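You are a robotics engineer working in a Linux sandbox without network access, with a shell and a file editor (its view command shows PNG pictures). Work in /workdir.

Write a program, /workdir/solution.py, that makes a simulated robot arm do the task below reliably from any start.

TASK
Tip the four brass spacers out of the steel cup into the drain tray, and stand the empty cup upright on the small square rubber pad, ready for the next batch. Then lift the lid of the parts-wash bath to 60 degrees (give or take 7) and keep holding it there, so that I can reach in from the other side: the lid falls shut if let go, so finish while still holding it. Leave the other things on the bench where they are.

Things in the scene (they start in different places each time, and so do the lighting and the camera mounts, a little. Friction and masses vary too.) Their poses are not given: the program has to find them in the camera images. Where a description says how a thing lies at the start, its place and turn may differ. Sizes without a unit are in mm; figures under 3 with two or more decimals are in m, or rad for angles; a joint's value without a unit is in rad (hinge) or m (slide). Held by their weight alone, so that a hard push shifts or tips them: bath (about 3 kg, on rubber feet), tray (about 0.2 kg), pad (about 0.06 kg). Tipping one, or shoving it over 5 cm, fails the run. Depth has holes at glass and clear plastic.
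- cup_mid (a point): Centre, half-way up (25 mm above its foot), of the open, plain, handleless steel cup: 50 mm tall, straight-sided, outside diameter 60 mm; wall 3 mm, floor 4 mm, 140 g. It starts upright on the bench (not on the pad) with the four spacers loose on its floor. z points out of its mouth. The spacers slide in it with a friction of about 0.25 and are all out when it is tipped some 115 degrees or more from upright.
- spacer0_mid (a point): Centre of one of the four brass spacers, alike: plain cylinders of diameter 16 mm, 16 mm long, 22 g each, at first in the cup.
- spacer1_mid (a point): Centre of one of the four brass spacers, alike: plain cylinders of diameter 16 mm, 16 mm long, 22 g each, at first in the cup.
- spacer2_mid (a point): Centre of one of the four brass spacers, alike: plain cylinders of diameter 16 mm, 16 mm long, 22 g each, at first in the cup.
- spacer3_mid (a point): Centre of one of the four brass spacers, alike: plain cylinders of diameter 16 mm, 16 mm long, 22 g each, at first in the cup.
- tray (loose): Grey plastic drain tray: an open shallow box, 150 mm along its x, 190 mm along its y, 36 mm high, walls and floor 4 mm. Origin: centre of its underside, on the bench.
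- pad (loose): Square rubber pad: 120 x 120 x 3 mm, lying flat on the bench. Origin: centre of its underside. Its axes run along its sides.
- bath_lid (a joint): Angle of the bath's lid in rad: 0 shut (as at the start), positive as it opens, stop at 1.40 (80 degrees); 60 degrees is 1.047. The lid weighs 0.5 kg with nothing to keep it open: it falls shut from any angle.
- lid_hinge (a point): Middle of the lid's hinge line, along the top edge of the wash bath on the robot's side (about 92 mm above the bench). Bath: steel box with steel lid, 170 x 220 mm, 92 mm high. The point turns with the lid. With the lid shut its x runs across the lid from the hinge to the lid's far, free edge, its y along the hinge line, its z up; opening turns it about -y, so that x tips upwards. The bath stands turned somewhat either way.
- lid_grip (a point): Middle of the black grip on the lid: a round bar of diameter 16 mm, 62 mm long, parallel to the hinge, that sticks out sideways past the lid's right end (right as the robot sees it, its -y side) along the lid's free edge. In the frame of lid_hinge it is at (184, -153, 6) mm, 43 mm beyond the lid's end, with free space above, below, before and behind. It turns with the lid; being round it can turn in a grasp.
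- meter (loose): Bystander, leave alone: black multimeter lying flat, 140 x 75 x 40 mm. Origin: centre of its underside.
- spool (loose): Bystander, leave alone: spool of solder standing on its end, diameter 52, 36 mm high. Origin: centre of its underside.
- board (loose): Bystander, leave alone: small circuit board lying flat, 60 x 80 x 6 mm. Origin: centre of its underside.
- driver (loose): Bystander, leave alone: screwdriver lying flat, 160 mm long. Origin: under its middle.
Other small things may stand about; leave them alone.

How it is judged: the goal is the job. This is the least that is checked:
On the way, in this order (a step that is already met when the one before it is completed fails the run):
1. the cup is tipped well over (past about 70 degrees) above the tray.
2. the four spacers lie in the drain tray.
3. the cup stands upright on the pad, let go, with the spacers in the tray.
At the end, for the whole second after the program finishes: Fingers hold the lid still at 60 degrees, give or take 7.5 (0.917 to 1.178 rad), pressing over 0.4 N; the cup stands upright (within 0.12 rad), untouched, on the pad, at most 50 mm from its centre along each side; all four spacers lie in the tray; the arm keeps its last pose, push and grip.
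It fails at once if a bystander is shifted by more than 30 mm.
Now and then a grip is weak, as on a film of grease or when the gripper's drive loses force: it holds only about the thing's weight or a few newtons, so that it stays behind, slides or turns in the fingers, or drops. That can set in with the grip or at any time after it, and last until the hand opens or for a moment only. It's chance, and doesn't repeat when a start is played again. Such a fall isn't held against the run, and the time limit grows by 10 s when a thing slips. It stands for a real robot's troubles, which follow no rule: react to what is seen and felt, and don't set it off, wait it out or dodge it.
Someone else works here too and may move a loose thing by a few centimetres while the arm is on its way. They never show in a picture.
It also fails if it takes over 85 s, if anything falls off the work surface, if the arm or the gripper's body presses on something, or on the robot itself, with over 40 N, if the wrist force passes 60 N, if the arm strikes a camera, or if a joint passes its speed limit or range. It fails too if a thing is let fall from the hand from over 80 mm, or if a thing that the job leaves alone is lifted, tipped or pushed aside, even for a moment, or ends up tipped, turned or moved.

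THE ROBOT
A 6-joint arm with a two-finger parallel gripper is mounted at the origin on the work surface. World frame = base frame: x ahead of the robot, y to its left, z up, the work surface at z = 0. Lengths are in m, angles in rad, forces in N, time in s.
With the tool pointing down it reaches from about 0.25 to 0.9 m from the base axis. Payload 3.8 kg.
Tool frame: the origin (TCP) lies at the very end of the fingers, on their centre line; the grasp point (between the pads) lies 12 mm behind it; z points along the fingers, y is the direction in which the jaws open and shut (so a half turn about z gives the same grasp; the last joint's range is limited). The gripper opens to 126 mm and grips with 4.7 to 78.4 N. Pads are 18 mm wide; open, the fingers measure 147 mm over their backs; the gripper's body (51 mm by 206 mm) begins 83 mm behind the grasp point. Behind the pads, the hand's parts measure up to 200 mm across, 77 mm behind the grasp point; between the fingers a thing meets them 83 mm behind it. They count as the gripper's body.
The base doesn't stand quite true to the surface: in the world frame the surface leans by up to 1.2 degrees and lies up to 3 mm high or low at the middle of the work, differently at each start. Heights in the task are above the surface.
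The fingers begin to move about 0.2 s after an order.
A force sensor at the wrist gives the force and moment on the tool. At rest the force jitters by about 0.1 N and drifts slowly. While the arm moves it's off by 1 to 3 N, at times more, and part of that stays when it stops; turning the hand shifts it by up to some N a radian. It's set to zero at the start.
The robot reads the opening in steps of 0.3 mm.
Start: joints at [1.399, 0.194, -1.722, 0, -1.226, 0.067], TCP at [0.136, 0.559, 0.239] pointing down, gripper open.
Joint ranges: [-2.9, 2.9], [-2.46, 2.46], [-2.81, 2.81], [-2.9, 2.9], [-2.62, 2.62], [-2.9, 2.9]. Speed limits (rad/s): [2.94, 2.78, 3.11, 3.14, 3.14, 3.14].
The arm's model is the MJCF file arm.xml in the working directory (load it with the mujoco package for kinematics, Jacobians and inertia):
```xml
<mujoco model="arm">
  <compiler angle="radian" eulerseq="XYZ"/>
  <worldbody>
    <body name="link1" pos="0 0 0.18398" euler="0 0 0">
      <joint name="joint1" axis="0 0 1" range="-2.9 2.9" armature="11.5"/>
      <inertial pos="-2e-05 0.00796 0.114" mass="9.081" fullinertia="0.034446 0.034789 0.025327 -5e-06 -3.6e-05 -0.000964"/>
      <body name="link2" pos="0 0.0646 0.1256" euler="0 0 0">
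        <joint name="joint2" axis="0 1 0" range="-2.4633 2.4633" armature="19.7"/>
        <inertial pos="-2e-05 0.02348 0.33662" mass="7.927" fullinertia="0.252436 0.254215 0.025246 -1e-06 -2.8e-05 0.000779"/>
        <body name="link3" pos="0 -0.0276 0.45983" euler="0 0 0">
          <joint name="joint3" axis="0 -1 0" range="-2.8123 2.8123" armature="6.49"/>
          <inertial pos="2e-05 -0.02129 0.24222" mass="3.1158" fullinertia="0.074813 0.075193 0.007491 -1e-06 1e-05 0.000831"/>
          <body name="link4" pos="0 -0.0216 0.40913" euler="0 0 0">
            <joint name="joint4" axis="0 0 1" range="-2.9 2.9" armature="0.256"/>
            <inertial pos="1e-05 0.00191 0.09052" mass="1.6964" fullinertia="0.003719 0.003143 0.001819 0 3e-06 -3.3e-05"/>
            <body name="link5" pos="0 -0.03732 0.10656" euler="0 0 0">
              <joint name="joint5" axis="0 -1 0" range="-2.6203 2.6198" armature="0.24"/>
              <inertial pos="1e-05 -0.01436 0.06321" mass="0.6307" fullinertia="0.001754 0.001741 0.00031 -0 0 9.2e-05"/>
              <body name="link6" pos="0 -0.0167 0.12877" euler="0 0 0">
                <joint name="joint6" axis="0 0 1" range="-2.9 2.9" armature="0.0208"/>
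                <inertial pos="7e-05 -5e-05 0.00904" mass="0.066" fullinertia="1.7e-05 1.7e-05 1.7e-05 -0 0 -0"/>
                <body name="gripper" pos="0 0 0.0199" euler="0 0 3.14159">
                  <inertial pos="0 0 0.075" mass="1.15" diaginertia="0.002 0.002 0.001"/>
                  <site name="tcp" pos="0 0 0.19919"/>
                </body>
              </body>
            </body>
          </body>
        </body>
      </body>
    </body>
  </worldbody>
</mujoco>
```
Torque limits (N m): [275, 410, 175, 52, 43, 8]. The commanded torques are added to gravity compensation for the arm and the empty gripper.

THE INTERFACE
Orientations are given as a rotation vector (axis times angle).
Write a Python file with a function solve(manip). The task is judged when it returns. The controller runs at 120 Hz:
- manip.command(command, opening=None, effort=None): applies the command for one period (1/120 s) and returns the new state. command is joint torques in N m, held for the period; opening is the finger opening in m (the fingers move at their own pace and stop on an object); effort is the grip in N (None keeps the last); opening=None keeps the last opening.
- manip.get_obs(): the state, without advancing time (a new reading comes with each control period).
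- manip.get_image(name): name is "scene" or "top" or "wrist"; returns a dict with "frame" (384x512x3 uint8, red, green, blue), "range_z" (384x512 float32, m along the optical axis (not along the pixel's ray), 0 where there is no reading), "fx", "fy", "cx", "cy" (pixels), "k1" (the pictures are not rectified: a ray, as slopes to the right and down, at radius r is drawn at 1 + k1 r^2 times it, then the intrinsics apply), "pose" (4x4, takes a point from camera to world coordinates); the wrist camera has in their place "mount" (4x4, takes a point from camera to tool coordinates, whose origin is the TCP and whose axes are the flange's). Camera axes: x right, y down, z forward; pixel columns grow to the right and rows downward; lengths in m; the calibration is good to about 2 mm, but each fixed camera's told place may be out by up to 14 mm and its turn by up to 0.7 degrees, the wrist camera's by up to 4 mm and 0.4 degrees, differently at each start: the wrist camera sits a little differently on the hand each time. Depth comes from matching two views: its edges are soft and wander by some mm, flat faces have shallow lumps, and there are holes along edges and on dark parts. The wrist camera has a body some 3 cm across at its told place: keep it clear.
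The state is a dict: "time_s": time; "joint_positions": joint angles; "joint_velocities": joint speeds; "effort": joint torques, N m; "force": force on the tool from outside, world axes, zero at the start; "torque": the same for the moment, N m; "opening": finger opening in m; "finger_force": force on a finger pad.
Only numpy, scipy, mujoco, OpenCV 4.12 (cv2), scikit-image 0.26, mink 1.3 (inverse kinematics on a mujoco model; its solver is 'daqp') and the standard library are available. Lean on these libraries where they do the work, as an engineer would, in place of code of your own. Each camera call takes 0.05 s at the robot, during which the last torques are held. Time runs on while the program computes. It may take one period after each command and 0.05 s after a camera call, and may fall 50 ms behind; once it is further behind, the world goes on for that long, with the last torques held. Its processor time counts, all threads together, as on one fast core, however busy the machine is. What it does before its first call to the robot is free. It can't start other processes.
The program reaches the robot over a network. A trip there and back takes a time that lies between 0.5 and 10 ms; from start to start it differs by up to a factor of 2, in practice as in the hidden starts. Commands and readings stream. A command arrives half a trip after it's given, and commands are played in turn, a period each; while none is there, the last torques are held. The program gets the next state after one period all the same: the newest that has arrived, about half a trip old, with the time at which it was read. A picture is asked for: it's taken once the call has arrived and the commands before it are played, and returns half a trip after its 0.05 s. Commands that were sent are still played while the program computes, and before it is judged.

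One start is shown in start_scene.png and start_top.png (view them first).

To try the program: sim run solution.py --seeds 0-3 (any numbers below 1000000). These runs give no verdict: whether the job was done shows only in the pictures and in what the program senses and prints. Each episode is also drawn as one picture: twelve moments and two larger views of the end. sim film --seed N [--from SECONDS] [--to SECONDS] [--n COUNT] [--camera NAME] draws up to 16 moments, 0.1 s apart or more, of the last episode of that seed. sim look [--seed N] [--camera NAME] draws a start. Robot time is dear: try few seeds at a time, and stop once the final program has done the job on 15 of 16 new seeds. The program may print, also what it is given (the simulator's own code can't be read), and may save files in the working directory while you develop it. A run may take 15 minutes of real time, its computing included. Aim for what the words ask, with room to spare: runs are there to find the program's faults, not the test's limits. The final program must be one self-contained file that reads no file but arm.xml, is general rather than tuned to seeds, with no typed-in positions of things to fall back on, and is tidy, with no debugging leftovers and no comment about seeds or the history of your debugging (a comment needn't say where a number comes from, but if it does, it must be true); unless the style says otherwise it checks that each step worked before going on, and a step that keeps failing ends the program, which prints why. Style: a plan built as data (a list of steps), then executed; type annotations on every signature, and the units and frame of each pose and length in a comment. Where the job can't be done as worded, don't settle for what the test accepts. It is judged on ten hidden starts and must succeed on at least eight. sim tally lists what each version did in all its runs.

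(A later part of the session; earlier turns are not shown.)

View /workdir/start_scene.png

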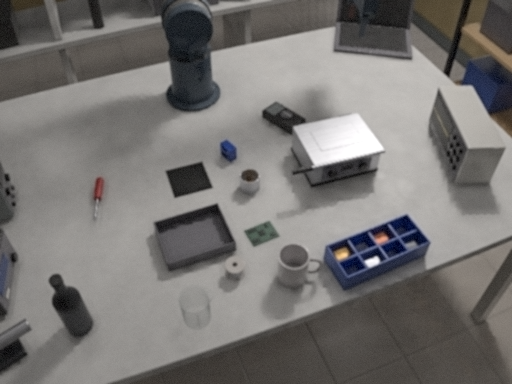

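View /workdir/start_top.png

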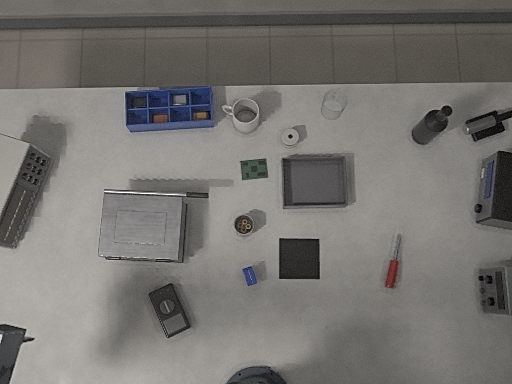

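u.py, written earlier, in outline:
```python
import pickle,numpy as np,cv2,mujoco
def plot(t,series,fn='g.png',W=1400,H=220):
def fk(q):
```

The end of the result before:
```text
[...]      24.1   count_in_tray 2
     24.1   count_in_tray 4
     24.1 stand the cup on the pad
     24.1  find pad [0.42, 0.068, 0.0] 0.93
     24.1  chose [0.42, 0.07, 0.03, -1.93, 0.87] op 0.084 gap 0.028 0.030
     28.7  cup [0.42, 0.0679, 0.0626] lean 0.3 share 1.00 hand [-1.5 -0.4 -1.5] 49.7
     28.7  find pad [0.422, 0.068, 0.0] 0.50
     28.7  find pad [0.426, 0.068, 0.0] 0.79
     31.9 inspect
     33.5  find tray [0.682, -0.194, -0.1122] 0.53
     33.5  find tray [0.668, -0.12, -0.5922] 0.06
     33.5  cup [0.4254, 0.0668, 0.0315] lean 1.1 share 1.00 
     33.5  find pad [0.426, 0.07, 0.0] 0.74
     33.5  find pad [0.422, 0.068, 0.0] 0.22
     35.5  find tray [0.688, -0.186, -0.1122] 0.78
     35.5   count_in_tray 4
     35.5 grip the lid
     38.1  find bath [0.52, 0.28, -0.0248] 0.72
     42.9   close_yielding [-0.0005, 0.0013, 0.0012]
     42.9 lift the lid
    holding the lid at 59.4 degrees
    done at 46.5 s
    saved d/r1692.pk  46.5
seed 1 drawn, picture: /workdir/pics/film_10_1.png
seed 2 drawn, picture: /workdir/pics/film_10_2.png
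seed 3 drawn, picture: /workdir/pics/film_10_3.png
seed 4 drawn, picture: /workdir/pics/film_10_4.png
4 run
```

```bash
cd /workdir; python - <<'E'
from u import *
out=[]
for f,a,b in [('6563',35.5,41),('1692',41,47)]:
    o=pickle.load(open(f'd/r{f}.pk','rb'));L=o['log']; L=L[(L[:,0]>a)&(L[:,0]<b)]; y=o['im'][-1]['lid'][2]; R=np.array([[np.cos(y),np.sin(y),0],[-np.sin(y),np.cos(y),0],[0,0,1]])
    X=np.array([fk(b)[:3,3] for b in L[:,7:13]])@R.T; Y=np.array([fk(b)[:3,3] for b in L[:,1:7]])@R.T
    plot(L[:,0],{'x':X-X[0],'err':Y-X,'F':L[:,25:28]@R.T},H=200); out.append(cv2.imread('g.png'))
cv2.imwrite('g.png',np.vstack(out))
E
```

View /workdir/g.png

View /workdir/pics/film_10_4.png

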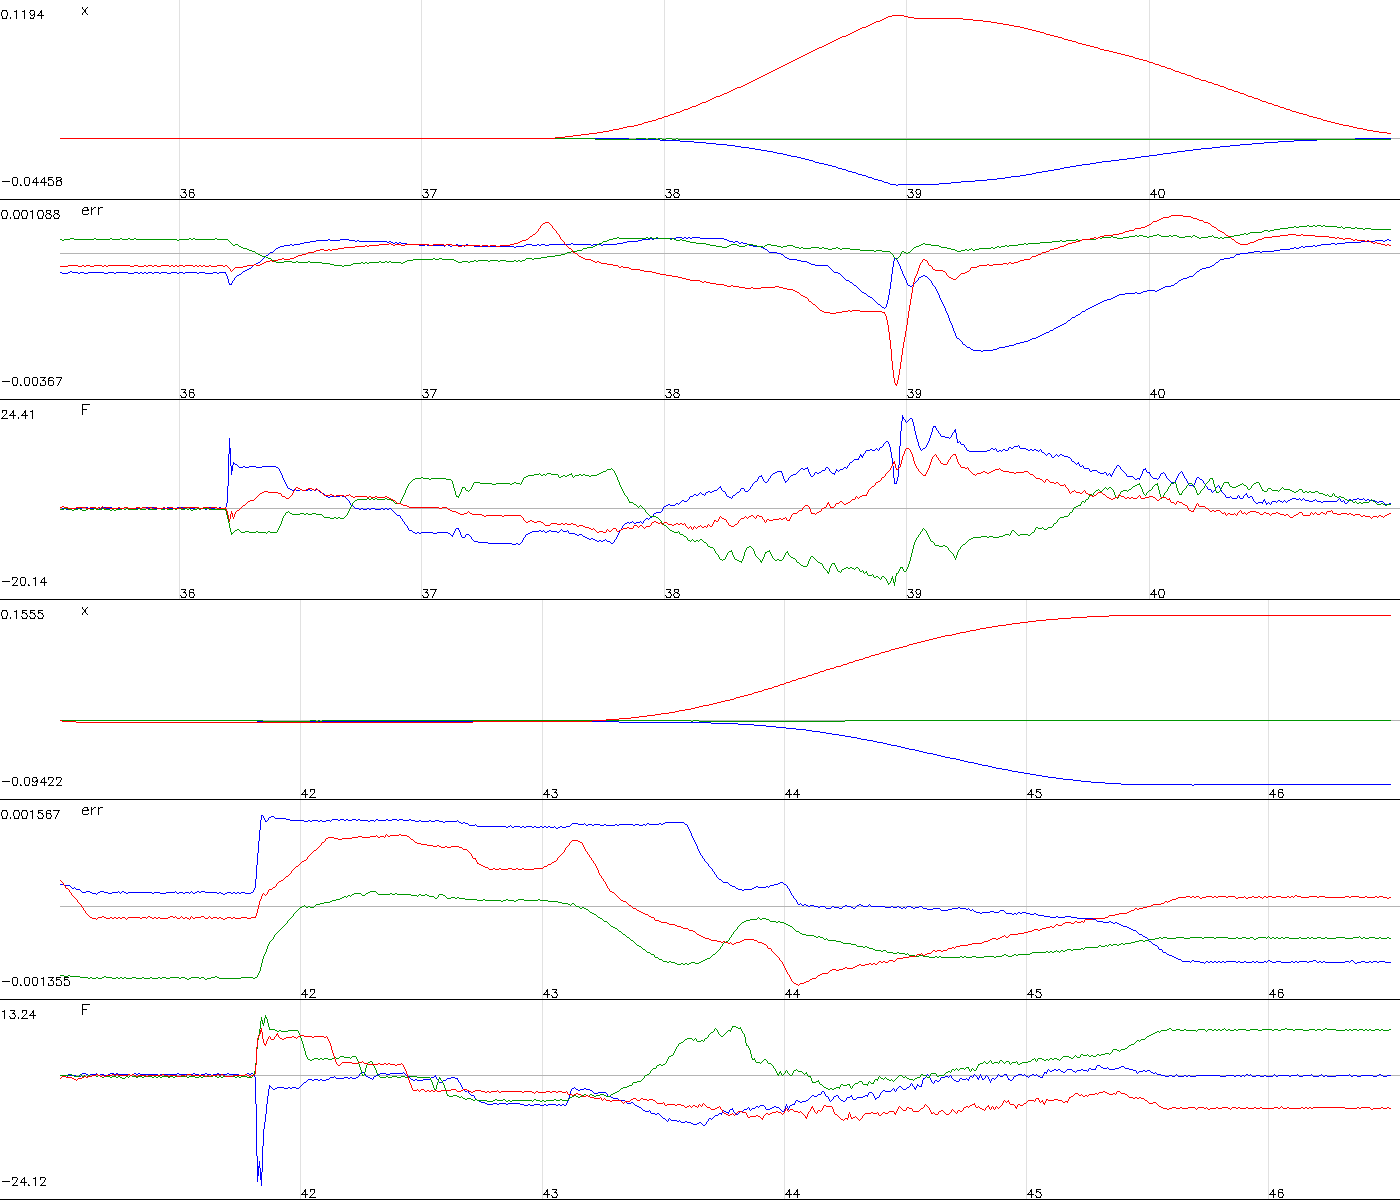

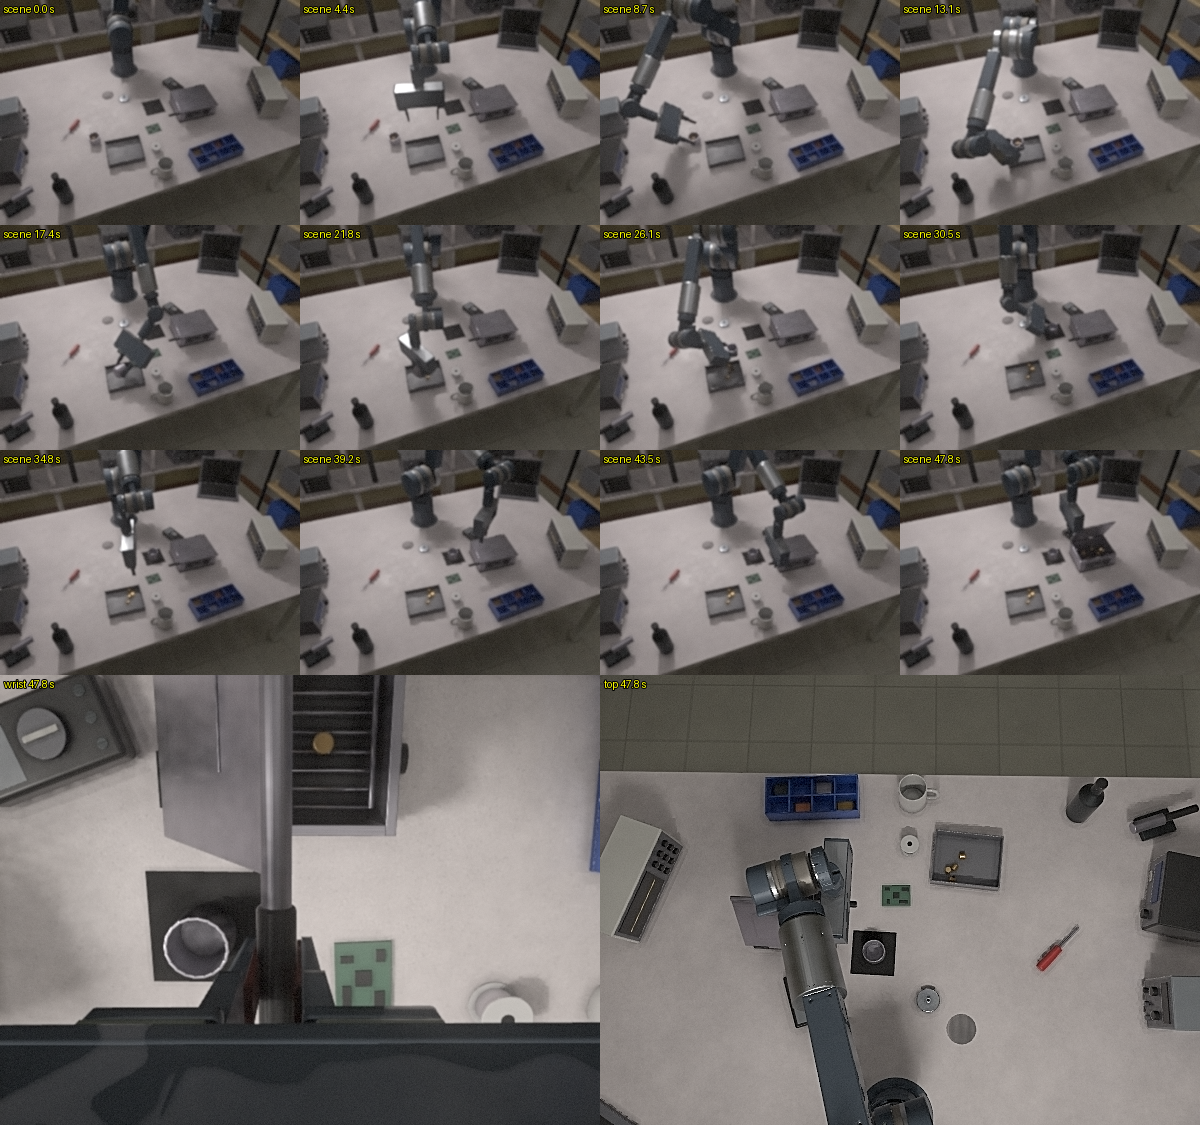

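```bash
cd /workdir; python - <<'E'
from u import *
L=pickle.load(open('d/r7825.pk','rb'))['log'];k=(L[:,0]>11.9)&(L[:,0]<12.9)
for r in L[k][::2]: print(r[[0,25,26,27,28,29]],fk(r[7:13])[:3,3],fk(r[1:7])[:3,3])
E
```

```text
[11.9083 -2.3315  2.3883 -0.0926  0.0592 44.2385] [ 0.398  -0.3766  0.0244] [ 0.3978 -0.3761  0.0249]
[11.925  -0.5315  1.4303 -2.822   0.0584 36.9905] [ 0.3982 -0.3769  0.0259] [ 0.3978 -0.3761  0.0262]
[11.9417 -1.4795  1.9791 -3.0232  0.0584 33.8574] [ 0.3983 -0.377   0.0278] [ 0.3978 -0.376   0.0275]
[11.9583 -4.1069  0.5256 -2.9915  0.0581 78.0961] [ 0.3985 -0.3771  0.0297] [ 0.3978 -0.376   0.028 ]
[11.975  -2.4533  1.1945  5.4105  0.0581 78.0058] [ 0.3988 -0.3775  0.0309] [ 0.3978 -0.376   0.028 ]
[11.9917  1.2821 -3.16    4.1828  0.0581 77.9984] [ 0.3989 -0.3777  0.0307] [ 0.3978 -0.376   0.028 ]
[12.0083 -1.9225  0.8822 -2.533   0.0581 77.9999] [ 0.3984 -0.3769  0.0298] [ 0.3978 -0.376   0.028 ]
[12.025  -3.6024  7.1313 -4.368   0.0581 78.0016] [ 0.3982 -0.3761  0.029 ] [ 0.3978 -0.376   0.028 ]
[12.0417 -5.2505  4.597   7.5011  0.0581 77.9993] [ 0.3982 -0.3762  0.0288] [ 0.3978 -0.376   0.028 ]
[ 12.0583 -11.0476  -1.6709  20.4934   0.0581  78.0008] [ 0.3982 -0.3762  0.0286] [ 0.3978 -0.376   0.028 ]
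[ 12.075  -10.2445  -4.1241  19.7013   0.0581  78.0005] [ 0.3982 -0.3762  0.0287] [ 0.3978 -0.376   0.028 ]
[12.3583 -7.511  -2.936  17.1715  0.0581 77.9997] [ 0.3982 -0.3762  0.0287] [ 0.3978 -0.376   0.028 ]
[12.375  -6.7444 -3.7922 15.0793  0.0581 77.9999] [ 0.3982 -0.3762  0.0287] [ 0.3978 -0.376   0.0281]
[12.3917 -0.5653 -0.0331 -0.6206  0.0581 77.9991] [ 0.3982 -0.376   0.0288] [ 0.3978 -0.376   0.0286]
[12.4083 -3.9325  5.5741 -5.436   0.0581 78.0006] [ 0.3981 -0.3758  0.0292] [ 0.3978 -0.376   0.0292]
[12.425  -4.5571  5.1753 -0.0772  0.0581 78.001 ] [ 0.3983 -0.3762  0.0303] [ 0.3978 -0.376   0.0292]
[12.4417 -0.3931 -1.0502  5.739   0.0581 77.9978] [ 0.3987 -0.377   0.031 ] [ 0.3978 -0.376   0.0292]
[12.4583 -0.8251 -2.2671  0.4569  0.0581 77.9981] [ 0.3986 -0.3769  0.0307] [ 0.3978 -0.376   0.0292]
[12.475  -5.7937  6.0874 -4.5592  0.0581 78.0014] [ 0.3982 -0.3761  0.0301] [ 0.3978 -0.376   0.0292]
[12.4917 -3.5204  5.9458 -3.192   0.0581 78.0016] [ 0.3983 -0.376   0.0299] [ 0.3978 -0.376   0.0292]
[12.5083 -2.1399  0.3838 -0.1723  0.0581 78.    ] [ 0.3984 -0.3764  0.0299] [ 0.3978 -0.376   0.0292]
[12.525  -2.7736  1.4349 -0.6043  0.0581 78.    ] [ 0.3983 -0.3763  0.0298] [ 0.3978 -0.376   0.0292]
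[12.5417 -3.3221  4.6511 -2.4539  0.0581 78.0009] [ 0.3982 -0.376   0.0297] [ 0.3978 -0.376   0.0292]
[12.8083 -2.8703  2.934  -1.654   0.0581 78.0002] [ 0.3983 -0.3762  0.0298] [ 0.3978 -0.376   0.0293]
[12.825  -2.8943  3.0186 -2.692   0.0581 77.9992] [ 0.3983 -0.3761  0.0298] [ 0.3978 -0.376   0.0295]
[12.8417 -3.2028  4.2837 -4.8022  0.0581 78.0008] [ 0.3983 -0.3762  0.0301] [ 0.3978 -0.376   0.0302]
[12.8583 -3.487   3.3779 -6.2394  0.0581 78.0005] [ 0.3984 -0.3765  0.031 ] [ 0.3979 -0.376   0.0312]
[12.875  -2.0002  1.8123 -4.698   0.0581 77.9992] [ 0.3987 -0.3768  0.0326] [ 0.3979 -0.376   0.0326]
[12.8917 -2.0063  2.1773 -3.2163  0.0581 77.9994] [ 0.3989 -0.377   0.0346] [ 0.3979 -0.376   0.0343]
```

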